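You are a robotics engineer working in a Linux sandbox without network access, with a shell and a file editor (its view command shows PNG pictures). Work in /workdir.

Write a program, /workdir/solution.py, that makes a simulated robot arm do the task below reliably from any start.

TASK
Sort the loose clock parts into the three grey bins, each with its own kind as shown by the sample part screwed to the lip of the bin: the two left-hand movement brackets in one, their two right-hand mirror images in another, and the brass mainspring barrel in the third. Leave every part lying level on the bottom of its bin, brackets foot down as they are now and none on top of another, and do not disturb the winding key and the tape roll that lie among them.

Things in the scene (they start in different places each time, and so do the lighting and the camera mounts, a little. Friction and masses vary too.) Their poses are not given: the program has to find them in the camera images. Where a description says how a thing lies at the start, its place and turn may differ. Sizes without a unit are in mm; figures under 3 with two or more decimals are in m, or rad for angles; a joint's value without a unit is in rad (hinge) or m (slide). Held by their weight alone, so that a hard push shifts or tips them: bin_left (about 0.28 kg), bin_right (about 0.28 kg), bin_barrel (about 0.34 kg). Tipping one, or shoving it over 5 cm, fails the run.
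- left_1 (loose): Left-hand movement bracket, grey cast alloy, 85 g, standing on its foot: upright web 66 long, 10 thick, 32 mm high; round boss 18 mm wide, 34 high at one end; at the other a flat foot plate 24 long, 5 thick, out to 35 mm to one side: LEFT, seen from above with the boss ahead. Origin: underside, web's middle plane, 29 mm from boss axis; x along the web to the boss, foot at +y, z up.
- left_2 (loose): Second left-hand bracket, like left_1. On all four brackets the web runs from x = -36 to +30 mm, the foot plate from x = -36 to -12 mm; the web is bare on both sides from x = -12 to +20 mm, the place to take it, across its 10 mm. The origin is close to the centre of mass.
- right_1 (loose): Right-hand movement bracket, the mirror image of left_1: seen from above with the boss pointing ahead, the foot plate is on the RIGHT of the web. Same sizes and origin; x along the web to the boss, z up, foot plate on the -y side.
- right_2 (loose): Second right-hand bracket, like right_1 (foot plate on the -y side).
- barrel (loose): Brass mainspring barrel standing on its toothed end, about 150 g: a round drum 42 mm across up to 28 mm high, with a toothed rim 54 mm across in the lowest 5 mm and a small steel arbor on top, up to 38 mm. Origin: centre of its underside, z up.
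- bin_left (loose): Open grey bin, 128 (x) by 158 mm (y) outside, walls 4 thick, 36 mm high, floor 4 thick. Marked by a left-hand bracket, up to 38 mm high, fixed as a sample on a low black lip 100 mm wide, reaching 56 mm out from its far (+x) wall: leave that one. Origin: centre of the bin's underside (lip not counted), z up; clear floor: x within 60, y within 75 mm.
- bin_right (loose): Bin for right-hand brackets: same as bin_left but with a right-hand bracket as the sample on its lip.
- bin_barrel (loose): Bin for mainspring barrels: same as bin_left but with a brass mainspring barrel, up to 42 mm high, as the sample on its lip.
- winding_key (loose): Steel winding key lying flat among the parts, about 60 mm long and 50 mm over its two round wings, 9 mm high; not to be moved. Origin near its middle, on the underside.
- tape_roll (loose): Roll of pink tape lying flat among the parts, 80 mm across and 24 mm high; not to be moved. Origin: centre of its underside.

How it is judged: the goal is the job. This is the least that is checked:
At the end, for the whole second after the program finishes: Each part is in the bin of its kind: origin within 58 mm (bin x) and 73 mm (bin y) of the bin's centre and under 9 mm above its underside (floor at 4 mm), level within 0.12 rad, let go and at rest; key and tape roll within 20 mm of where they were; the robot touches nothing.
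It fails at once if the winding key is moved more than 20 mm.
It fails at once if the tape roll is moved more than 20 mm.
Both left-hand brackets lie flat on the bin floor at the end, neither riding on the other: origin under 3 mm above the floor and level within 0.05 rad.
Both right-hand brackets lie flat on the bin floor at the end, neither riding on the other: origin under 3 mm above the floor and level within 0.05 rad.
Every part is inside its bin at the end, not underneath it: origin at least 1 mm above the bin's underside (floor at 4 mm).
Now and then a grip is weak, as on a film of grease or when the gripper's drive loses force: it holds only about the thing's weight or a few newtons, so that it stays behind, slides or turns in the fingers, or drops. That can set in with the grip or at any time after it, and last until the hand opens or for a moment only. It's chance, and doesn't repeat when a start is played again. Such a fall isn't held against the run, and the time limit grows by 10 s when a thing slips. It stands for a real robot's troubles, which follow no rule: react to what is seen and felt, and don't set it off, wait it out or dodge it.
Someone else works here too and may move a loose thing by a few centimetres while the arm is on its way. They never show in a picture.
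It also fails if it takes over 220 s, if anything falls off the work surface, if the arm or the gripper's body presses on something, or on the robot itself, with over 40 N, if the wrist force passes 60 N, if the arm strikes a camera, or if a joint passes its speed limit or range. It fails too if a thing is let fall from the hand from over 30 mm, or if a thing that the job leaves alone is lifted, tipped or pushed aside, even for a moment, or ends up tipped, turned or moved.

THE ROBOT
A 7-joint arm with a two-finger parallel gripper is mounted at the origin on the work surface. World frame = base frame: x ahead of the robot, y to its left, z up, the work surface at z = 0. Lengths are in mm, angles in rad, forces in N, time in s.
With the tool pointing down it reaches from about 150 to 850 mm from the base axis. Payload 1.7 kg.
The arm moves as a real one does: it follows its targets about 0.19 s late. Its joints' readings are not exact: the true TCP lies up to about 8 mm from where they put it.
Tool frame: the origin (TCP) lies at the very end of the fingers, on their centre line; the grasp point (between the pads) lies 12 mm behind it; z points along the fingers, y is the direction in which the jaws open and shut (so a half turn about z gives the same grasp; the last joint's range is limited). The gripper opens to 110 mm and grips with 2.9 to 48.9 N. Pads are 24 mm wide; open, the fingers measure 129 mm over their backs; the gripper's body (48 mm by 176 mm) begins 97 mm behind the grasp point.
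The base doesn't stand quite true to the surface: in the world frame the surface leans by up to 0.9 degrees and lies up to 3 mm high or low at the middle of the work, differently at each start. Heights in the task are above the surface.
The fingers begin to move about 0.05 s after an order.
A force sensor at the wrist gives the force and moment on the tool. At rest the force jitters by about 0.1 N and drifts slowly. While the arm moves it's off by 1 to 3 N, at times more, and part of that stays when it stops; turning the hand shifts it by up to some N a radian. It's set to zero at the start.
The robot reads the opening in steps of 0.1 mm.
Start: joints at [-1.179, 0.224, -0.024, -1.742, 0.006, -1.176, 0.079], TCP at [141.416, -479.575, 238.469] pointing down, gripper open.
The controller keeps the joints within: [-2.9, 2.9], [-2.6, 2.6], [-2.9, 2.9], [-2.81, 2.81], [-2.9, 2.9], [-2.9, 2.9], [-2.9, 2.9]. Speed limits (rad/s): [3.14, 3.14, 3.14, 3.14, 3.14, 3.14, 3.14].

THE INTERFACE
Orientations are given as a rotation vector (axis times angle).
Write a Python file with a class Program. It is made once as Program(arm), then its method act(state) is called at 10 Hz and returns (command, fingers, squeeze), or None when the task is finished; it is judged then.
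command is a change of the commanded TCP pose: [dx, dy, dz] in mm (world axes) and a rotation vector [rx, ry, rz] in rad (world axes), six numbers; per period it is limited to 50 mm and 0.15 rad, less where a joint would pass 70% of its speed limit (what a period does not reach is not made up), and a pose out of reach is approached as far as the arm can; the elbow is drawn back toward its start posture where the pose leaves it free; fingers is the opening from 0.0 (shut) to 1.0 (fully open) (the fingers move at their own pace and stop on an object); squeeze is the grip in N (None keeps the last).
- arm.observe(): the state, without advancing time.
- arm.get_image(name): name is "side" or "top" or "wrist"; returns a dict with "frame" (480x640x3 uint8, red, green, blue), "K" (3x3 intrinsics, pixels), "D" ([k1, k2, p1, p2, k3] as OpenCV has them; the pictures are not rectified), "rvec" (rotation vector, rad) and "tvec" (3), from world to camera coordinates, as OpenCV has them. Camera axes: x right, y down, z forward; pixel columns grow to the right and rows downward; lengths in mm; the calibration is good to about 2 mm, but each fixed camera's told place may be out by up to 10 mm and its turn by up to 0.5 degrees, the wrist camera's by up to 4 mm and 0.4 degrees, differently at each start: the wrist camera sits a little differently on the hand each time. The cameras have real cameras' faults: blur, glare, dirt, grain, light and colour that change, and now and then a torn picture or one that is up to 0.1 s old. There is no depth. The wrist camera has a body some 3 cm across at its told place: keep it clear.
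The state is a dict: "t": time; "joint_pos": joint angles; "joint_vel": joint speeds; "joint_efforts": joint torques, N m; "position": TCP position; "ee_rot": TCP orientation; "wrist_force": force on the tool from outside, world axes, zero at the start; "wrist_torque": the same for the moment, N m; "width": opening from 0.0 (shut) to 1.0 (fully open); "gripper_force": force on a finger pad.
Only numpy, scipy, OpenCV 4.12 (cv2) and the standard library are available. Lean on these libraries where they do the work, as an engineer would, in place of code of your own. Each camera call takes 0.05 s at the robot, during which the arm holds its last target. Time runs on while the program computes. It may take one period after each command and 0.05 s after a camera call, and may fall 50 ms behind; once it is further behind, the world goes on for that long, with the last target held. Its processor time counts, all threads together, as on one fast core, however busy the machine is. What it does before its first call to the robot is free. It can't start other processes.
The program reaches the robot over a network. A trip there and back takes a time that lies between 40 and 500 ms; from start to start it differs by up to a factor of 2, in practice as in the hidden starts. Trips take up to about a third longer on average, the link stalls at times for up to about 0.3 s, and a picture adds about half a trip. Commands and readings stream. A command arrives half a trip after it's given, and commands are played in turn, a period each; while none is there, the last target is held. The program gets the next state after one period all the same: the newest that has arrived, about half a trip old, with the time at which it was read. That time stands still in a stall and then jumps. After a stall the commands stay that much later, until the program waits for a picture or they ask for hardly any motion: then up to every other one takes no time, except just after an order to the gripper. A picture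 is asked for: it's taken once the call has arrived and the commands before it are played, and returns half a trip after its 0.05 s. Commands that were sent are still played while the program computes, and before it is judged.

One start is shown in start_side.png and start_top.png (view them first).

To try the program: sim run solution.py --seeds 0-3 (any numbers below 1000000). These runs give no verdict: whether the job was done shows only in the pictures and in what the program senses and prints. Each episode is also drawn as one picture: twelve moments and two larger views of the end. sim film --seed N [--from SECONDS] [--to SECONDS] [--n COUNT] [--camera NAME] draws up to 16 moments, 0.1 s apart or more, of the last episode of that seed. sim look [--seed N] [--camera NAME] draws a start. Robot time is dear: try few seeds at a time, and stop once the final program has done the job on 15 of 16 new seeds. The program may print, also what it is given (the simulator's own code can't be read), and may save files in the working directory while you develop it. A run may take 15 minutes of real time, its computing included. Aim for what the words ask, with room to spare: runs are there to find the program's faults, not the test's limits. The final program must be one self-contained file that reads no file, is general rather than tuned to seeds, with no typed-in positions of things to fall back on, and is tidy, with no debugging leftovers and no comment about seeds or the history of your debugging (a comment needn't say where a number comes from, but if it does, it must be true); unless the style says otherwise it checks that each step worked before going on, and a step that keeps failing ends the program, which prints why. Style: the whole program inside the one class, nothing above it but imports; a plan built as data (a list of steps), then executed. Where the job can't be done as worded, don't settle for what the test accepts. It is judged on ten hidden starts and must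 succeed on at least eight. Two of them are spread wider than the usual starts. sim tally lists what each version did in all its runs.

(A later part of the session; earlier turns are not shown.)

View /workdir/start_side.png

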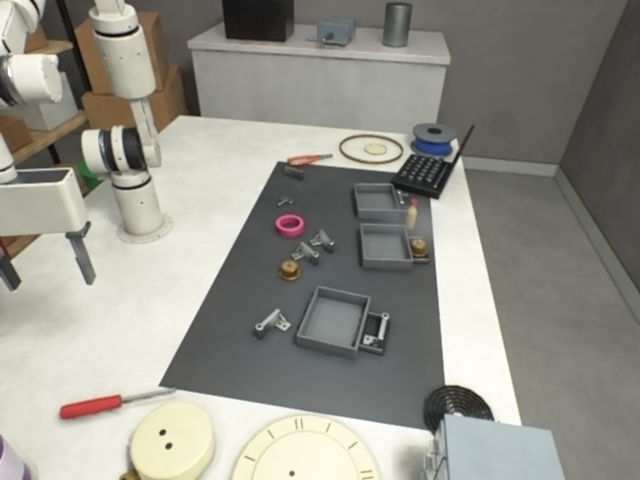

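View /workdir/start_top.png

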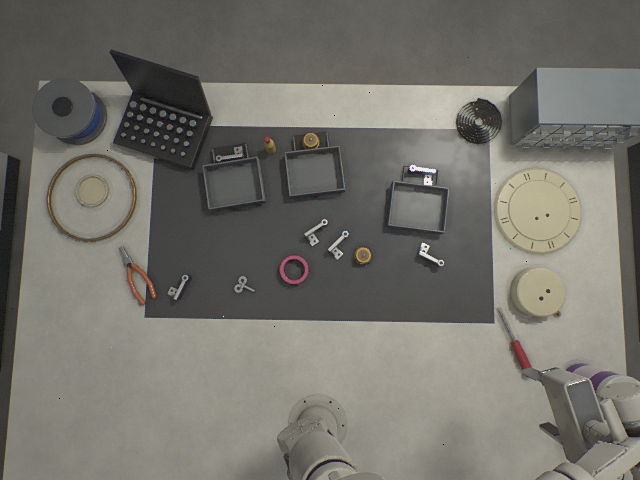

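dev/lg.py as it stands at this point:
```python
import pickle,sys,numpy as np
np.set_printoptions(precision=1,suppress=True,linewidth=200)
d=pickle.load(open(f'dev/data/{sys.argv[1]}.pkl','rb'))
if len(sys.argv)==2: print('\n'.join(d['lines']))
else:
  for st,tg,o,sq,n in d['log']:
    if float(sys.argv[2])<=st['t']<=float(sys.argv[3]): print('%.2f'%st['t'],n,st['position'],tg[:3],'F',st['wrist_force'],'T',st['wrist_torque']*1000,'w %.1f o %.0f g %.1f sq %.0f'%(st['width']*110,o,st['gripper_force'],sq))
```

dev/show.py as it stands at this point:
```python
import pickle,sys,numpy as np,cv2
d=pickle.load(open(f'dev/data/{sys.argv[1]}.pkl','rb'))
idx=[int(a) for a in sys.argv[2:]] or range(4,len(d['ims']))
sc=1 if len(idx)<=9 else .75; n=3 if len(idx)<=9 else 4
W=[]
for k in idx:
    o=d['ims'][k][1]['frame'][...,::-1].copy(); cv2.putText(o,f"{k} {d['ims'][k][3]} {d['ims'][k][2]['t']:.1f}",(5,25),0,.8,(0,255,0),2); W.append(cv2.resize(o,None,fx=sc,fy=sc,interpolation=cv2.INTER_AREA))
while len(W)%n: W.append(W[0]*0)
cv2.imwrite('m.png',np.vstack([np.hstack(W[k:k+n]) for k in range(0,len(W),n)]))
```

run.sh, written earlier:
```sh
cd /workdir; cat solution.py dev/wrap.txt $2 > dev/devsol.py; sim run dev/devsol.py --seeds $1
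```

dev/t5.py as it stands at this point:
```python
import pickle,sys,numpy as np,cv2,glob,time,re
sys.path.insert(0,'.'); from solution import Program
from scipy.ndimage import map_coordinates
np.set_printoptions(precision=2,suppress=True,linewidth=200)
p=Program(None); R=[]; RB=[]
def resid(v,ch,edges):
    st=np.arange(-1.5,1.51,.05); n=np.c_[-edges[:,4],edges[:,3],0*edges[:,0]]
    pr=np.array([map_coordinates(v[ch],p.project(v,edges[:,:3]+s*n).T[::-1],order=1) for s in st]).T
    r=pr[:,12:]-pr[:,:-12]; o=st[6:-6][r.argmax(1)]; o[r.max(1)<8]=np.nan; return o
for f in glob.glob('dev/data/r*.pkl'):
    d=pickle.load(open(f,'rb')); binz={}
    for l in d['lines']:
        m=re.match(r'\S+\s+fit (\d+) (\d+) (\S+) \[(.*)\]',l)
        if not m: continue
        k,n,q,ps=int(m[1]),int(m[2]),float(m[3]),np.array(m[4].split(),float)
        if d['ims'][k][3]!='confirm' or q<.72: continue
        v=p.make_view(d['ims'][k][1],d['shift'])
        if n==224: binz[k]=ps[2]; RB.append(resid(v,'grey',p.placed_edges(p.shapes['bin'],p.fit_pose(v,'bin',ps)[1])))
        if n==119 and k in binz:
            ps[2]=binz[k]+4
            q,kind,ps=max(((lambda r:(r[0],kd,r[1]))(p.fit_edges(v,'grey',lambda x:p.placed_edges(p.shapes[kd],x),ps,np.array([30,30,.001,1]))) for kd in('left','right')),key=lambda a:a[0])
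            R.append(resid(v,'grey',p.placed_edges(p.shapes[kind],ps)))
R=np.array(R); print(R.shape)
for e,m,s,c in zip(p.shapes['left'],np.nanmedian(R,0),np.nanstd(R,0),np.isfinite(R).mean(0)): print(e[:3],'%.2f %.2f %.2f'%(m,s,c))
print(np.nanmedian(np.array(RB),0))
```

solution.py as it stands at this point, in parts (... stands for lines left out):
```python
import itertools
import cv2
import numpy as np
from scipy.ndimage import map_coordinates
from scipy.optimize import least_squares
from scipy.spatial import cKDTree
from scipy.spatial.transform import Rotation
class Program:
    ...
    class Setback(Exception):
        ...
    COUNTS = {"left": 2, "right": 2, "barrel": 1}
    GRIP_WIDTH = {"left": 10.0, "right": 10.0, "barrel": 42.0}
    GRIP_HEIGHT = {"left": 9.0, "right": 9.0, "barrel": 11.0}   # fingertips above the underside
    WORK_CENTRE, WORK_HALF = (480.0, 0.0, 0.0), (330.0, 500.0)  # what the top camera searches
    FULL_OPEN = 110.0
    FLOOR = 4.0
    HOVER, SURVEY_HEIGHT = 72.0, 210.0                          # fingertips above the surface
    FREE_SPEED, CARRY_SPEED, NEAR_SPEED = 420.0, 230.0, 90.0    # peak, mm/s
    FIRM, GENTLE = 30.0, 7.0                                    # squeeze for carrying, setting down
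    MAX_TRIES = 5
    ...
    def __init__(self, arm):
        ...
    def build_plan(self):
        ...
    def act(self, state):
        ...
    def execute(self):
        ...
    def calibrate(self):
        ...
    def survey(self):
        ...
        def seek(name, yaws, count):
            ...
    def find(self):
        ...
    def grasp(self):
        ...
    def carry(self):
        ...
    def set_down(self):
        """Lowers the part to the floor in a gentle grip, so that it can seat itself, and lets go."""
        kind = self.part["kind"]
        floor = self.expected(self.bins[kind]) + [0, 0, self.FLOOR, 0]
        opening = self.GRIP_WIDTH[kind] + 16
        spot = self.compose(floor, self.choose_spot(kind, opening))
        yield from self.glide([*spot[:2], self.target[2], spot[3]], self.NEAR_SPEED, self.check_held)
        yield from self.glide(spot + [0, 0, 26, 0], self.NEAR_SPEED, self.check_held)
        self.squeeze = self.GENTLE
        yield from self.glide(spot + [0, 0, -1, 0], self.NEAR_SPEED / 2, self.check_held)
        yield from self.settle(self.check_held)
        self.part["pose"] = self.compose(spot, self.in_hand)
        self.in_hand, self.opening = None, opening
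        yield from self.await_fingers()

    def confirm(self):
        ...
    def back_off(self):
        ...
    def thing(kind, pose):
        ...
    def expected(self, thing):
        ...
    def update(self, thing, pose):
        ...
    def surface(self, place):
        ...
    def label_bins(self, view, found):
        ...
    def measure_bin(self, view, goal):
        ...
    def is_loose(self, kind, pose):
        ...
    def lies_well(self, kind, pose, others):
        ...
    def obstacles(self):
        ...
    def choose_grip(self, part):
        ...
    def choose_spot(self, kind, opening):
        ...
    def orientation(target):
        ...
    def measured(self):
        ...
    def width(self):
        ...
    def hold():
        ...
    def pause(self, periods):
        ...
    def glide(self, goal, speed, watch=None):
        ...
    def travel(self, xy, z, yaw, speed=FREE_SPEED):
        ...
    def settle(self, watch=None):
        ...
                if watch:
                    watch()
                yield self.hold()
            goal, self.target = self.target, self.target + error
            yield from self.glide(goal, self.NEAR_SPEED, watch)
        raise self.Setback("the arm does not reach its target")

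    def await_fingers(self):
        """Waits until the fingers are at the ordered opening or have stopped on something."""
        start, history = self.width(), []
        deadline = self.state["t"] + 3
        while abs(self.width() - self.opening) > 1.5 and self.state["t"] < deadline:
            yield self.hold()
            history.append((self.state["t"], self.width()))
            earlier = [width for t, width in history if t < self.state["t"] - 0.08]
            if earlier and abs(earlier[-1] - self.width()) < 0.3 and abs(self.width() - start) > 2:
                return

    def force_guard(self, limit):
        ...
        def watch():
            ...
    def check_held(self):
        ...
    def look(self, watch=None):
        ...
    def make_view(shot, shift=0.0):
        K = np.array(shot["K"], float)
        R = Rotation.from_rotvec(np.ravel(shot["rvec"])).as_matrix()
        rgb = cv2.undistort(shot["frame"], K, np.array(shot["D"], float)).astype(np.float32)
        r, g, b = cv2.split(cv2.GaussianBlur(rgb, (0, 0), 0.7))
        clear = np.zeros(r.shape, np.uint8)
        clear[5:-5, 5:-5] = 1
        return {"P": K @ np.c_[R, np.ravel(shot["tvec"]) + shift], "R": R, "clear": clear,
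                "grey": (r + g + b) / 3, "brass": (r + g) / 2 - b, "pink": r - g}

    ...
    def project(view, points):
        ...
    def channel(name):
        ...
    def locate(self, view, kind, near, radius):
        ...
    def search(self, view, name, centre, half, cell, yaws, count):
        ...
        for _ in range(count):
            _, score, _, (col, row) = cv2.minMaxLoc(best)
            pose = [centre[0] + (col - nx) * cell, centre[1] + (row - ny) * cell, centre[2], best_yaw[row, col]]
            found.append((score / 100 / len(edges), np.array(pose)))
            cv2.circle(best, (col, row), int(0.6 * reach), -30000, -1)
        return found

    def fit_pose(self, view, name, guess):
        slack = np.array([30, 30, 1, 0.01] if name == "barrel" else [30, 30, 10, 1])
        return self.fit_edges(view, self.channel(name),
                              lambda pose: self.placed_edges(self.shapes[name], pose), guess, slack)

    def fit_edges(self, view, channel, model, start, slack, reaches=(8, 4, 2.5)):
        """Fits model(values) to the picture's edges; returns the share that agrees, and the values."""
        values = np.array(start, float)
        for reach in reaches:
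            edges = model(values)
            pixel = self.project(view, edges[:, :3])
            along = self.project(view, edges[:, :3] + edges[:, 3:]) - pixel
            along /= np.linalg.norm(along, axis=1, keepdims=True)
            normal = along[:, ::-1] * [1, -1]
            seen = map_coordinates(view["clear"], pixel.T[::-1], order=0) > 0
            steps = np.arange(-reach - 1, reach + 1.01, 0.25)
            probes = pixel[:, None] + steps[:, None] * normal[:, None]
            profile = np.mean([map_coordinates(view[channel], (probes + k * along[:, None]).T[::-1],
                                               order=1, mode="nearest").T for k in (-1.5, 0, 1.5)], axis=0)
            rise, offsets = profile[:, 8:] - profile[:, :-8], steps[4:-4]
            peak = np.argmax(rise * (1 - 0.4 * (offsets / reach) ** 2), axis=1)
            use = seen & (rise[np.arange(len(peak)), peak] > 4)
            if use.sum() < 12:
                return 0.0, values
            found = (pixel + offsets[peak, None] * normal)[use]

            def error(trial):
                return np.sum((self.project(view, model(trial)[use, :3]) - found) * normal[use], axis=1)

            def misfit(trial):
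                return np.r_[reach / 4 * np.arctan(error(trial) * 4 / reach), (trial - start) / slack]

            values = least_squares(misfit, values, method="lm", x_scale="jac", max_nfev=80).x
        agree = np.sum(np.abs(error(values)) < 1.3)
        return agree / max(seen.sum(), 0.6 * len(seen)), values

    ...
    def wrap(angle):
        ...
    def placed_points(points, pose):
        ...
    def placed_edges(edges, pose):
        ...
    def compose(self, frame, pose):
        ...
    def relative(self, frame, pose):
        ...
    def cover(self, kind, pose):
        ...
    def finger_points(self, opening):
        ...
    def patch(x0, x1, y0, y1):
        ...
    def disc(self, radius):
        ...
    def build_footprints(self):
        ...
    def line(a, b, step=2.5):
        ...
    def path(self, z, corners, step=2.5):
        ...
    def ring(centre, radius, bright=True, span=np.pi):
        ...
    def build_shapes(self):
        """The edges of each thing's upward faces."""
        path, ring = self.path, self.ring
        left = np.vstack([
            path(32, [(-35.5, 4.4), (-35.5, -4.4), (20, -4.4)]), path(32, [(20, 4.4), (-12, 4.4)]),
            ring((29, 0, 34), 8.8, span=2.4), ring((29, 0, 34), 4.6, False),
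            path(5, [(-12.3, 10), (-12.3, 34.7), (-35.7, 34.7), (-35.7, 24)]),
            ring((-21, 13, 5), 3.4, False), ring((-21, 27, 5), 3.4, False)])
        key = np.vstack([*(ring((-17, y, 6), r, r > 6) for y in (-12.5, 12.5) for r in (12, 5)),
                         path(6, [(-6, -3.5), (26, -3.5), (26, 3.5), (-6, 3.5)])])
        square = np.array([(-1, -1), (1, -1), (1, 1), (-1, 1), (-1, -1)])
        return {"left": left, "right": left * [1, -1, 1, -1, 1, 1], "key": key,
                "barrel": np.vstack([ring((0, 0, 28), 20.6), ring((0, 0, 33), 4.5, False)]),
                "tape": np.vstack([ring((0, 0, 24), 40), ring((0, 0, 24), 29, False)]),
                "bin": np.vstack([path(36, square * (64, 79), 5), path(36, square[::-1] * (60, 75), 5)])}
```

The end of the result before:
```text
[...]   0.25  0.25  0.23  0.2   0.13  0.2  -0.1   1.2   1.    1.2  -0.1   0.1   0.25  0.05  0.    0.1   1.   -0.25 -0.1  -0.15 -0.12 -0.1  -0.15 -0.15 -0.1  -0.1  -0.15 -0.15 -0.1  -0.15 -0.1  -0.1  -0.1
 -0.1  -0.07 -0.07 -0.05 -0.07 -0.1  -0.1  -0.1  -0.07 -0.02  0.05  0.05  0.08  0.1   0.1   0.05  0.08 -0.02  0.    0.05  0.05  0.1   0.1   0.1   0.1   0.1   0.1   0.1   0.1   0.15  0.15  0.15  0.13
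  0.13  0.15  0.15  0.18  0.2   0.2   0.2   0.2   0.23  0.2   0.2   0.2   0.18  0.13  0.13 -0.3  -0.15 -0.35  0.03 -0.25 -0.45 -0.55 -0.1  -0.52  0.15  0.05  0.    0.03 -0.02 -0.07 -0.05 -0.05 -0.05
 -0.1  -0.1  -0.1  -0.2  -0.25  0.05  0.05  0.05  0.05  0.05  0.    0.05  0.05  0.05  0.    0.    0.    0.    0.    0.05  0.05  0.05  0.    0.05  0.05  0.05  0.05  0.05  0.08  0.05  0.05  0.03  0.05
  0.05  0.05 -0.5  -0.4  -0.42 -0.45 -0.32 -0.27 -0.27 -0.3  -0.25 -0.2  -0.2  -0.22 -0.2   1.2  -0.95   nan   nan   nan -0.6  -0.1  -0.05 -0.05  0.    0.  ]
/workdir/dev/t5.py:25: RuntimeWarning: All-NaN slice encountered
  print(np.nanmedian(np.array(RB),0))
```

```bash
cd /workdir; python3 - <<'E'
s=open('/workdir/solution.py').read()
def rep(a,b):
    global s
    assert a in s,a
    s=s.replace(a,b)
rep("[(-35.5, 4.4), (-35.5, -4.4), (20, -4.4)]), path(32, [(20, 4.4), (-12, 4.4)])","[(-35.2, 4.3), (-35.2, -4.3), (20, -4.3)]), path(32, [(20, 4.3), (-12, 4.3)])")
rep("8.8, span=2.4), ring((29, 0, 34), 4.6","8.45, span=2.3), ring((29, 0, 34), 4.5")
rep("[(-12.3, 10), (-12.3, 34.7), (-35.7, 34.7), (-35.7, 24)]","[(-12.4, 10), (-12.4, 34.6), (-35.5, 34.6), (-35.5, 24)]")
rep("ring((-21, 13, 5), 3.4, False), ring((-21, 27, 5), 3.4, False)","ring((-20, 13, 5), 3.25, False), ring((-20, 27, 5), 3.25, False)")
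rep('"brass": (r + g) / 2 - b,','"brass": 0.63 * (r + g) - 0.87 * b,')
a=s.index("    def fit_pose"); b=s.index("    def fit_edges")
s=s[:a]+'''    def fit_pose(self, view, name, guess):
        """The best (quality, pose) near a guess, starting from several depths along the line of sight."""
        def model(pose):
            return self.placed_edges(self.shapes[name], pose)

        if name == "barrel":
            return self.fit_edges(view, "brass", model, guess, np.array([30, 30, 1, 0.01]))
        ray = guess[:3] + [0, 0, 30] - view["eye"]
        starts = [guess + np.r_[ray * lift / ray[2], 0] for lift in (0, -6, 6)]
        return max((self.fit_edges(view, "grey", model, start, np.array([30, 30, 10, 1])) for start in starts),
                   key=lambda fit: fit[0])

'''+s[b:]
rep('''        return {"P": K @ np.c_[R, np.ravel(shot["tvec"]) + shift], "R": R, "clear": clear,''','''        t = np.ravel(shot["tvec"]) + shift
        return {"P": K @ np.c_[R, t], "R": R, "eye": -R.T @ t, "clear": clear,''')
rep('''        yield from self.glide(spot + [0, 0, -1, 0], self.NEAR_SPEED / 2, self.check_held)
        yield from self.settle(self.check_held)
''','''        yield from self.await_rest(self.check_held)
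        unloaded, guard = self.state["wrist_force"][2], self.force_guard(25)
        for press in (1.5, 4, 6):
            yield from self.glide(spot - [0, 0, press, 0], self.NEAR_SPEED / 3, guard)
            yield from self.await_rest(guard)
            self.check_held()
            if self.state["wrist_force"][2] - unloaded > 2:
                break
''')
rep("30.0, 7.0 ","30.0, 5.0 ")
rep('''    def await_fingers(self):''','''    def await_rest(self, watch):
        """Waits until the arm has come to rest at its target, or short of it against something."""
        deadline, last = self.state["t"] + 1.5, self.state
        while self.state["t"] < deadline:
            watch()
            yield self.hold()
            if self.state["t"] > last["t"]:
                moved = np.linalg.norm(self.state["position"] - last["position"])
                if moved < 0.25 and np.linalg.norm(self.state["position"] - self.target[:3]) < 1.2:
                    return
                last = self.state

    def await_fingers(self):''')
open('/workdir/solution.py','w').write(s)
E
cat > dev/t6.py <<'E'
import pickle,sys,numpy as np,cv2,glob,time,re
sys.path.insert(0,'.'); from solution import Program
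np.set_printoptions(precision=1,suppress=True,linewidth=200)
p=Program(None)
for f in sorted(glob.glob('dev/data/r1*.pkl')):
    d=pickle.load(open(f,'rb')); print(f); s='';last=None
    for l in d['lines']:
        m=re.match(r'\S+\s+fit (\d+) (\d+) (\S+) \[(.*)\]',l)
        if not m: continue
        k,n,q,ps=int(m[1]),int(m[2]),float(m[3]),np.array(m[4].split(),float)
        if q<.6 or n==66: continue
        v=p.make_view(d['ims'][k][1],d['shift'])
        kinds={224:['bin'],119:['left','right'],79:['barrel']}[n]
        r=sorted([p.fit_pose(v,kd,ps) for kd in kinds],key=lambda a:-a[0])
        s+=('\n' if d['ims'][k][3]=='find' else '')+f" {d['ims'][k][3][:2]}{kinds[0][:3]} "+'/'.join('%.2f'%a[0] for a in r)+' z%.1f |'%r[0][1][2]
    print(s)
E
python3 dev/t6.py
cat > dev/drop.txt <<'E'
Plain=Program
class Program(Plain):
    dropped=0; k=0
    def act(s,st):
        r=super().act(st)
        if r is None: return r
        if s.stepname=='carry' and s.in_hand is not None and not s.part.get('dr'):
            if 'd0' not in s.part: s.part['d0']=np.linalg.norm(s.target[:2]-s.expected(s.bins[s.part['kind']])[:2]); s.part['fr']=np.random.uniform(.1,.85)
            if np.linalg.norm(s.target[:2]-s.expected(s.bins[s.part['kind']])[:2])<s.part['fr']*s.part['d0']:
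                s.part['dr']=1; s.k=3; print('%.1f DROP'%st['t'],s.part['kind'],s.target)
        if s.k>0:
            s.k-=1; return r[0],(s.GRIP_WIDTH[s.part['kind']]+3)/110,r[2]
        return r
E
bash dev/run.sh 5 dev/drop.txt
```

```text
dev/data/r1495696.pkl

 filef 0.85/0.64 z-2.8 |
 filef 0.80/0.61 z0.1 | cabin 0.79 z-5.0 | cobin 0.79 z-3.7 | colef 0.87/0.66 z0.7 |
 filef 0.87/0.62 z-0.8 | cabin 0.77 z-4.5 | cobin 0.75 z-3.4 | colef 0.85/0.64 z1.4 | colef 0.85/0.64 z0.3 |
 filef 0.84/0.61 z-1.1 | cabin 0.85 z-6.8 | cobin 0.77 z-6.2 | colef 0.84/0.65 z-1.2 |
 filef 0.84/0.62 z-3.5 | cabin 0.78 z-6.9 | cobin 0.76 z-6.1 | colef 0.83/0.64 z-3.8 | colef 0.85/0.65 z-1.4 |
 fibar 0.94 z-4.7 | cabin 0.76 z-5.7 | cobin 0.77 z-4.7 | cobar 0.99 z-3.2 |
dev/data/r1508125.pkl

 filef 0.84/0.64 z-7.9 | cabin 0.80 z-1.3 | cobin 0.80 z-0.8 | colef 0.89/0.63 z2.0 | cobin 0.81 z-0.9 | colef 0.87/0.63 z2.2 |
 filef 0.86/0.63 z2.1 | cabin 0.81 z-1.1 | cobin 0.76 z-0.6 | colef 0.89/0.61 z2.0 | cobin 0.77 z-0.7 | colef 0.88/0.62 z2.3 |
 filef 0.83/0.64 z-5.7 | cabin 0.79 z-0.6 | cobin 0.82 z-0.7 | colef 0.82/0.66 z2.9 | colef 0.89/0.65 z2.1 |
 filef 0.85/0.61 z-6.1 | cabin 0.84 z-5.5 | cobin 0.88 z-5.5 | colef 0.86/0.62 z-2.1 |
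 filef 0.86/0.62 z-9.6 | cabin 0.85 z-5.6 | cobin 0.85 z-5.2 | colef 0.88/0.67 z0.3 | colef 0.86/0.67 z-2.0 |
dev/data/r1508126.pkl

 filef 0.85/0.63 z-6.4 | cabin 0.87 z-7.6 | cobin 0.88 z-7.2 | colef 0.88/0.62 z-4.4 |
 filef 0.83/0.62 z-4.5 | cabin 0.89 z-7.2 | cobin 0.92 z-7.1 | colef 0.82/0.72 z-2.4 | colef 0.88/0.70 z-3.9 |
 filef 0.87/0.62 z-3.1 | cabin 0.90 z-1.9 | cobin 0.87 z-1.9 | colef 0.82/0.58 z1.2 |
 filef 0.86/0.64 z-2.5 | cabin 0.88 z-1.5 | cobin 0.89 z-1.8 | colef 0.86/0.72 z2.8 | colef 0.81/0.58 z2.1 |
 fibar 0.86 z-7.3 | cabin 0.88 z-4.7 | cobin 0.87 z-4.7 | cobar 0.94 z-2.5 |
dev/data/r1508134.pkl

 filef 0.85/0.62 z0.3 | cabin 0.88 z-1.7 | cobin 0.78 z-1.2 | colef 0.86/0.62 z2.2 |
 filef 0.81/0.63 z0.3 | cabin 0.83 z-0.6 | cobin 0.84 z-0.4 | colef 0.84/0.65 z3.1 |
 filef 0.86/0.67 z0.6 | cabin 0.81 z-0.5 | cobin 0.91 z-0.7 | colef 0.85/0.66 z2.5 | colef 0.85/0.70 z3.5 |
 filef 0.85/0.63 z1.3 | cabin 0.85 z-1.6 | cobin 0.78 z-1.3 | colef 0.85/0.68 z2.1 | colef 0.87/0.65 z3.2 |
 fibar 0.89 z-0.4 | cabin 0.85 z-1.3 | cobin 0.79 z-0.9 | cobar 0.92 z2.1 |
dev/data/r1519416.pkl

 filef 0.83/0.61 z0.6 | cabin 0.79 z-3.1 | cobin 0.76 z-2.2 | colef 0.85/0.68 z1.5 |
 filef 0.87/0.70 z1.4 | cabin 0.84 z-0.4 | cobin 0.79 z-0.1 | colef 0.88/0.67 z5.1 |
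 filef 0.85/0.60 z1.6 |
 filef 0.88/0.66 z3.5 |
 filef 0.83/0.65 z2.4 | cabin 0.80 z-0.2 | cobin 0.73 z0.3 | colef 0.88/0.74 z4.9 | colef 0.81/0.76 z4.1 |
 filef 0.86/0.67 z-0.4 | cabin 0.76 z-3.1 | cobin 0.75 z-2.1 | colef 0.87/0.69 z1.8 | colef 0.83/0.72 z2.3 |
 fibar 0.96 z-1.2 | cabin 0.68 z-3.0 | cobin 0.75 z-1.5 | cobar 0.91 z-0.9 |
seed 5: ran (116.66 s, 4.55 s of it while the program computed)
  peaks (forces smoothed over 0.04 s; joint_speed as a share of its limit): {'wrist_N': 9.15, 'joint_speed': 0.51}
  printed:
    tag rfd4548
    12.2 DROP right [505.35 128.32  64.19  -0.6    0.  ]
    12.8 s: carry failed: the part slipped out of the fingers
    14.5 moved? right False [ -7.86 -38.38   5.04   0.15]
    35.8 DROP right [519.26 230.15  70.26  -0.02   0.  ]
    36.5 s: carry failed: the part slipped out of the fingers
    40.0 s: find failed: the right part is not where it was last seen
    53.1 DROP left [ 616.95 -105.16   66.47   -0.73    0.  ]
    53.8 s: carry failed: the part slipped out of the fingers
    55.5 moved? left False [-14.12 -31.51  -2.48   5.49]
    78.1 DROP left [635.07 -32.83  66.27   0.13   0.  ]
    78.9 s: carry failed: the part slipped out of the fingers
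    82.4 s: find failed: the left part is not where it was last seen
    93.3 s: find failed: the right part is not where it was last seen
    104.2 s: find failed: the right part is not where it was last seen
    115.1 s: find failed: the right part is not where it was last seen
    Giving up after 5 tries: the right part is not where it was last seen
    {'left': [[0.8, -29.4, -0.2, -3.1]], 'right': [[-0.6, -29.6, -1.3, -0.0]], 'barrel': []}
seed 5 drawn, picture: /workdir/pics/film_8_5.png
1 run
```

```bash
cd /workdir; python3 dev/lg.py rfd4548 | head -100; python3 dev/show.py rfd4548 5 6 7 10 11 12 16 17 18 19 20 21 22 23 24 25;  python3 dev/lg.py rfd4548 21 26
```

View /workdir/m.png

```text
0.0 STEP calibrate None w=110.0 [ 141.36 -479.24  238.22   -1.28    0.  ]
0.0    fit 0 66 0.98 [ 0.23 -2.16 -0.48]
0.4 STEP survey None w=110.0 [ 141.36 -479.24  238.22   -1.28    0.  ]
2.7 STEP find None w=110.0 [ 141.36 -479.24  238.22   -1.28    0.  ]
5.3    fit 4 114 0.85 [ 458.43 -423.13   -7.81   -2.15]
5.3    fit 4 114 0.85 [ 458.43 -423.11   -7.9    -2.15]
5.3    fit 4 114 0.85 [ 458.41 -423.17   -7.59   -2.15]
5.3 STEP grasp right w=110.0 [ 460.   -414.     72.     -2.14    0.  ]
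8.1 STEP carry right w=9.8 [ 457.33 -424.81    1.19   -2.15    0.  ]
12.8 SETBACK the part slipped out of the fingers
12.8 STEP find right w=3.8 [513.48 221.9   64.19  -0.34   0.  ]
14.5    fit 5 114 0.88 [498.52 119.77  -2.77  -0.37]
14.5    fit 5 114 0.88 [498.5  119.77  -2.85  -0.37]
14.5    fit 5 114 0.88 [498.53 119.77  -2.75  -0.37]
14.5    fit 5 114 0.36 [534.63 135.16 -10.65  -1.95]
14.5    fit 5 114 0.36 [534.71 135.63  -8.52  -1.93]
14.5    fit 5 114 0.38 [444.61 128.24 -11.64   1.24]
14.5    fit 5 114 0.37 [444.53 128.24 -11.78   1.24]
14.5    fit 5 114 0.36 [446.32 128.82  -6.98   1.25]
16.0    fit 6 114 0.86 [498.43 119.64  -2.98  -0.37]
16.0    fit 6 114 0.86 [498.42 119.64  -3.04  -0.37]
16.0    fit 6 114 0.86 [498.45 119.64  -2.96  -0.37]
16.0    fit 6 114 0.37 [512.13  86.45  -7.89  -0.67]
16.0    fit 6 114 0.85 [511.14  52.79  -5.22   0.6 ]
16.0    fit 6 114 0.85 [511.13  52.76  -5.33   0.6 ]
16.0    fit 6 114 0.85 [511.15  52.8   -5.2    0.6 ]
16.0 STEP grasp right w=110.0 [498.52 119.77  69.23  -0.37   0.  ]
18.7 STEP carry right w=9.8 [500.3  118.93   6.02  -0.37   0.  ]
21.6    fit 7 224 0.75 [520.27 277.63  -8.45  -0.19]
21.6    fit 7 224 0.75 [520.28 277.64  -8.46  -0.19]
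21.6    fit 7 224 0.93 [520.9  280.63  -1.13  -0.19]
21.6 STEP set_down right w=9.8 [518.43 278.87  64.19  -0.18   0.  ]
26.8 STEP confirm right w=25.3 [516.35 251.97  10.37  -0.19   0.  ]
28.8    fit 8 224 0.86 [521.01 280.66  -0.79  -0.19]
28.8    fit 8 224 0.86 [521.   280.66  -0.8   -0.19]
28.8    fit 8 224 0.86 [521.02 280.67  -0.76  -0.19]
28.8    fit 8 114 0.89 [514.83 251.73   1.87  -0.2 ]
28.8    fit 8 114 0.89 [514.85 251.73   1.89  -0.2 ]
28.8    fit 8 114 0.89 [514.87 251.75   1.98  -0.2 ]
28.8    fit 8 114 0.39 [577.3  310.98   5.04  -0.62]
28.8    fit 8 114 0.37 [577.3  311.     5.26  -0.62]
28.8    fit 8 114 0.36 [577.32 311.01   4.28  -0.62]
28.8    fit 8 114 0.41 [476.52 250.12  -8.83   1.27]
28.8    fit 8 114 0.43 [476.42 250.    -8.97   1.27]
28.8    fit 8 114 0.39 [479.71 251.42  -2.82   1.27]
28.8 STEP find right w=110.0 [520.9  280.63  80.87  -0.19   0.  ]
31.2    fit 9 114 0.85 [511.5   52.25  -5.06   0.6 ]
31.2    fit 9 114 0.84 [511.49  52.24  -5.16   0.6 ]
31.2    fit 9 114 0.84 [511.51  52.27  -4.98   0.6 ]
31.2 STEP grasp right w=110.0 [511.66  49.75  68.66   0.56   0.  ]
34.0 STEP carry right w=9.8 [513.16  53.38   3.94   0.6    0.  ]
36.5 SETBACK the part slipped out of the fingers
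36.5 STEP find right w=4.5 [521.01 280.66  71.21  -0.19   0.  ]
37.9    fit 10 114 0.75 [514.   256.25   1.68  -0.14]
37.9    fit 10 114 0.75 [514.   256.24   1.58  -0.14]
37.9    fit 10 114 0.75 [514.12 256.25   1.99  -0.14]
37.9    fit 10 114 0.39 [475.4  213.66  -3.71   2.88]
37.9    fit 10 114 0.43 [474.83 212.36  -8.22   2.9 ]
37.9    fit 10 114 0.39 [474.57 213.55  -4.99   2.88]
37.9    fit 10 114 0.39 [524.28 202.87   1.25  -0.02]
37.9    fit 10 114 0.36 [522.75 199.62 -10.59  -0.05]
37.9    fit 10 114 0.4 [524.82 204.15   5.12  -0.03]
40.0    fit 11 114 0.86 [595.2  265.96   2.46   1.38]
40.0    fit 11 114 0.86 [595.19 265.97   2.34   1.38]
40.0    fit 11 114 0.86 [595.19 265.94   2.63   1.38]
40.0    fit 11 114 0.77 [513.75 256.35   0.59  -0.14]
40.0    fit 11 114 0.76 [513.72 256.35   0.51  -0.14]
40.0    fit 11 114 0.77 [513.81 256.35   0.9   -0.14]
40.0    fit 11 114 0.52 [475.25 211.45  -9.36   2.9 ]
40.0    fit 11 114 0.58 [474.89 211.33 -10.48   2.9 ]
40.0    fit 11 114 0.55 [475.37 211.46  -9.01   2.91]
40.0 SETBACK the right part is not where it was last seen
40.0 STEP find right w=110.0 [518.5  254.51 207.83  -0.09   0.  ]
48.0    fit 15 114 0.85 [ 441.27 -292.88   -7.14    1.08]
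48.0    fit 15 114 0.86 [ 441.27 -292.88   -7.14    1.08]
48.0    fit 15 114 0.85 [ 441.26 -292.89   -7.1     1.08]
48.0    fit 15 114 0.36 [ 469.37 -291.49   -9.89    2.08]
48.0    fit 15 114 0.35 [ 469.22 -291.91   -8.95    2.08]
48.0 STEP grasp left w=110.0 [ 439.5  -295.37   65.06   -2.08    0.  ]
50.8 STEP carry left w=9.8 [ 442.22 -291.12    1.86   -2.06    0.  ]
53.8 SETBACK the part slipped out of the fingers
53.8 STEP find left w=3.8 [685.42 -32.28  67.1   -0.2    0.  ]
55.5    fit 16 114 0.85 [ 628.02 -114.02   -7.79    1.8 ]
55.5    fit 16 114 0.83 [ 627.99 -114.02   -7.84    1.8 ]
55.5    fit 16 114 0.83 [ 628.   -114.03   -7.83    1.8 ]
55.5    fit 16 114 0.39 [614.42 -58.26  -4.97  -1.29]
55.5    fit 16 114 0.42 [612.93 -58.18  -7.32  -1.27]
55.5    fit 16 114 0.39 [614.76 -58.31  -4.07  -1.29]
55.5    fit 16 114 0.37 [644.23 -67.33  -5.84  -2.44]
55.5    fit 16 114 0.36 [643.36 -67.33  -8.66  -2.45]
55.5    fit 16 114 0.37 [644.07 -67.48  -6.69  -2.45]
57.6    fit 17 114 0.85 [ 629.03 -113.85   -6.19    1.79]
57.6    fit 17 114 0.85 [ 629.01 -113.81   -6.29    1.79]
57.6    fit 17 114 0.85 [ 629.04 -113.88   -6.11    1.79]
57.6    fit 17 114 0.46 [612.51 -57.9   -7.27  -1.22]
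57.6    fit 17 114 0.39 [612.54 -59.21  -4.4   -1.21]
57.6    fit 17 114 0.45 [612.94 -58.79  -4.97  -1.23]
57.6    fit 17 114 0.42 [651.23 -89.28  -6.66   3.01]
57.6    fit 17 114 0.42 [651.19 -89.21  -6.87   3.01]
57.6    fit 17 114 0.42 [651.26 -89.34  -6.47   3.01]
21.07 carry [518.  277.6  64.4] [518.4 278.9  64.2] F [-0.3 -1.  -0.6] T [-42.9   9.6  39.8] w 9.8 o 0 g 30.0 sq 30
21.59 set_down [518.5 278.4  64.5] [518.2 276.3  64.2] F [-0.2 -0.9 -0.7] T [-46.3  16.8  27.8] w 9.8 o 0 g 30.0 sq 30
21.69 set_down [518.5 278.5  64.5] [517.7 269.6  64.2] F [-0.1 -0.7 -0.7] T [-43.4  21.2  22.5] w 9.8 o 0 g 30.0 sq 30
21.79 set_down [518.5 278.5  64.4] [517.1 261.3  64.2] F [-0.1 -0.9 -0.6] T [-41.9  16.6  23.7] w 9.8 o 0 g 30.0 sq 30
21.89 set_down [518.5 278.6  64.5] [516.5 254.5  64.2] F [-0.2 -0.7 -0.5] T [-31.   19.2  10. ] w 9.8 o 0 g 30.0 sq 30
21.99 set_down [518.5 278.1  64.5] [516.4 252.   64.2] F [-0.5 -0.8 -0.2] T [-43.7  15.2  21.6] w 9.8 o 0 g 30.0 sq 30
22.09 set_down [518.3 276.1  64.1] [516.4 252.   61.7] F [ 0.2 -0.  -0.9] T [ 1.8 22.5 25.2] w 9.8 o 0 g 30.0 sq 30
22.19 set_down [517.4 270.7  63.7] [516.4 252.   55.1] F [-0.2 -0.2 -0.4] T [-23.8   8.3  41.5] w 9.8 o 0 g 30.0 sq 30
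22.29 set_down [516.9 263.1  63.9] [516.4 252.   47. ] F [-0.3  0.  -0.5] T [-45.   26.4  25.1] w 9.8 o 0 g 30.0 sq 30
22.38 set_down [516.7 257.2  64.3] [516.4 252.   40.4] F [-0.3 -0.3 -0.3] T [-50.6  41.1  18.5] w 9.8 o 0 g 30.0 sq 30
22.49 set_down [516.8 253.4  63.9] [516.4 252.   37.9] F [-0.5 -0.8 -0.1] T [-65.   35.7  25.7] w 9.8 o 0 g 30.0 sq 30
22.59 set_down [517.1 252.6  62.2] [516.4 252.   37.9] F [-0.6 -0.8  0. ] T [-38.8  34.4  26.5] w 9.8 o 0 g 30.0 sq 5
22.69 set_down [517.3 251.9  56.9] [516.4 252.   37.9] F [-0.5 -0.2 -0.3] T [-42.1  34.1  16. ] w 9.8 o 0 g 30.0 sq 5
22.79 set_down [517.  251.2  49.4] [516.4 252.   37.9] F [-0.1 -0.5 -0.6] T [-20.5  19.9  38.4] w 9.8 o 0 g 30.0 sq 5
22.89 set_down [516.4 251.   43.1] [516.4 252.   37.9] F [-0.5 -0.2 -0.9] T [-41.1  19.2   7.6] w 9.9 o 0 g 5.0 sq 5
22.99 set_down [516.3 251.2  39.8] [516.4 252.   37.9] F [-0.5 -0.4 -0.8] T [-37.3  26.5  16.6] w 9.9 o 0 g 5.0 sq 5
23.09 set_down [516.4 251.5  38.7] [516.4 252.   37.9] F [-0.4 -0.7 -0.6] T [-42.   23.8  18.3] w 9.9 o 0 g 5.0 sq 5
23.19 set_down [516.5 251.6  38.5] [516.4 252.   37.9] F [-0.4 -0.4 -0.5] T [-48.1  17.1  23.4] w 9.9 o 0 g 5.0 sq 5
23.29 set_down [516.4 251.6  38.4] [516.4 252.   37.6] F [-0.4 -0.6 -0.4] T [-43.7  21.3  19.5] w 9.9 o 0 g 5.0 sq 5
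23.39 set_down [516.3 251.5  38.2] [516.4 252.   36.7] F [-0.4 -0.6 -0.3] T [-54.5  26.6  28.7] w 9.9 o 0 g 5.0 sq 5
23.49 set_down [516.2 251.6  38.1] [516.4 252.   35.2] F [-0.4 -0.7 -0.6] T [-38.9  21.4  35.1] w 9.9 o 0 g 5.0 sq 5
23.59 set_down [516.1 251.4  38. ] [516.4 252.   33.3] F [-0.6 -0.7 -0.5] T [-38.2  27.6  21.9] w 9.9 o 0 g 5.0 sq 5
23.69 set_down [515.9 251.4  37.8] [516.4 252.   31. ] F [-0.4 -0.7 -0.5] T [-49.4  29.5  30.3] w 9.9 o 0 g 5.0 sq 5
23.78 set_down [515.9 251.4  37.5] [516.4 252.   28.4] F [-0.5 -0.7 -0.7] T [-33.9  40.9  53.5] w 9.9 o 0 g 5.0 sq 5
23.89 set_down [516.1 251.5  36.7] [516.4 252.   25.6] F [-0.7 -0.5 -0.2] T [-49.4  37.1  31.6] w 9.9 o 0 g 5.0 sq 5
23.99 set_down [516.4 251.6  35.5] [516.4 252.   22.7] F [-0.3 -0.8 -0.4] T [-50.7  38.3  39.1] w 9.9 o 0 g 5.0 sq 5
24.09 set_down [516.8 251.8  34. ] [516.4 252.   19.9] F [-0.4 -0.8 -0.5] T [-54.3  46.3  24.4] w 9.9 o 0 g 5.0 sq 5
24.19 set_down [517.2 252.1  32. ] [516.4 252.   17.2] F [-0.4 -0.7 -0.4] T [-33.6  29.4  33.5] w 9.9 o 0 g 5.0 sq 5
24.29 set_down [517.  252.   29.4] [516.4 252.   14.9] F [-0.4 -0.4 -0.3] T [-54.2  19.9  18.3] w 9.9 o 0 g 5.0 sq 5
24.38 set_down [516.7 251.8  26.7] [516.4 252.   13. ] F [-0.5 -0.9 -0.6] T [-39.6  28.6  24.8] w 9.9 o 0 g 5.0 sq 5
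24.49 set_down [516.6 251.7  23.7] [516.4 252.   11.6] F [-0.7 -0.8 -0.6] T [-39.5  42.1  18.9] w 9.9 o 0 g 5.0 sq 5
24.59 set_down [516.5 251.7  21. ] [516.4 252.   10.7] F [-0.5 -0.7 -0.7] T [-36.4  39.9  37.4] w 9.9 o 0 g 5.0 sq 5
24.69 set_down [516.5 251.7  18.4] [516.4 252.   10.4] F [-0.3 -0.4 -0.5] T [-28.8  40.8  27.5] w 9.9 o 0 g 5.0 sq 5
24.79 set_down [516.4 251.6  16.1] [516.4 252.   10.4] F [-0.2 -0.5 -0.7] T [-52.6  30.8  40.2] w 9.9 o 0 g 5.0 sq 5
24.89 set_down [516.4 251.6  14. ] [516.4 252.   10.4] F [-0.2 -0.5 -0.2] T [-42.4  14.9  19.5] w 9.9 o 0 g 5.0 sq 5
24.99 set_down [516.4 251.6  12.5] [516.4 252.   10.4] F [-0.3 -0.7 -0.6] T [-46.6  25.6  32.1] w 9.9 o 0 g 5.0 sq 5
25.09 set_down [516.4 251.6  11.6] [516.4 252.   10.4] F [-1.4 -0.9  4.6] T [-63.7 189.9  -1.1] w 9.9 o 0 g 5.0 sq 5
25.19 set_down [516.5 251.7  11.6] [516.4 252.   10.4] F [-1.1 -1.   4.6] T [-68.5 165.8  30.5] w 9.9 o 0 g 5.0 sq 5
25.29 set_down [516.6 251.6  11.5] [516.4 252.   10.4] F [-1.8 -0.9  6.4] T [-76.8 246.7  37.2] w 9.9 o 0 g 5.0 sq 5
25.39 set_down [516.6 251.6  11.5] [516.4 252.   10.4] F [-1.7 -0.6  6.8] T [-55.2 276.2  26.8] w 9.9 o 0 g 5.0 sq 5
25.48 set_down [516.6 251.7  11.5] [516.4 252.   10.4] F [-1.4 -0.9  7.2] T [-26.1 237.5  19.4] w 9.9 o 0 g 5.0 sq 5
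25.59 set_down [516.6 251.7  11.5] [516.4 252.   10.4] F [-1.5 -0.8  7.2] T [-25.4 214.4  38.4] w 9.9 o 0 g 5.0 sq 5
25.69 set_down [516.6 251.7  11.5] [516.4 252.   10.4] F [-1.1 -0.5  7.4] T [  6.1 193.6  18.3] w 9.9 o 0 g 5.0 sq 5
25.79 set_down [516.6 251.6  11.5] [516.4 252.   10.4] F [-0.9 -0.7  7.6] T [ 19.6 165.   30.7] w 9.9 o 0 g 5.0 sq 5
25.89 set_down [516.6 251.6  11.6] [516.4 252.   10.4] F [-0.9 -0.5  7.6] T [ 47.1 144.8  19.3] w 9.9 o 0 g 5.0 sq 5
25.98 set_down [516.6 251.6  11.5] [516.4 252.   10.4] F [-0.9 -0.6  7.6] T [ 22.8 155.8  32.4] w 9.9 o 0 g 5.0 sq 5
```

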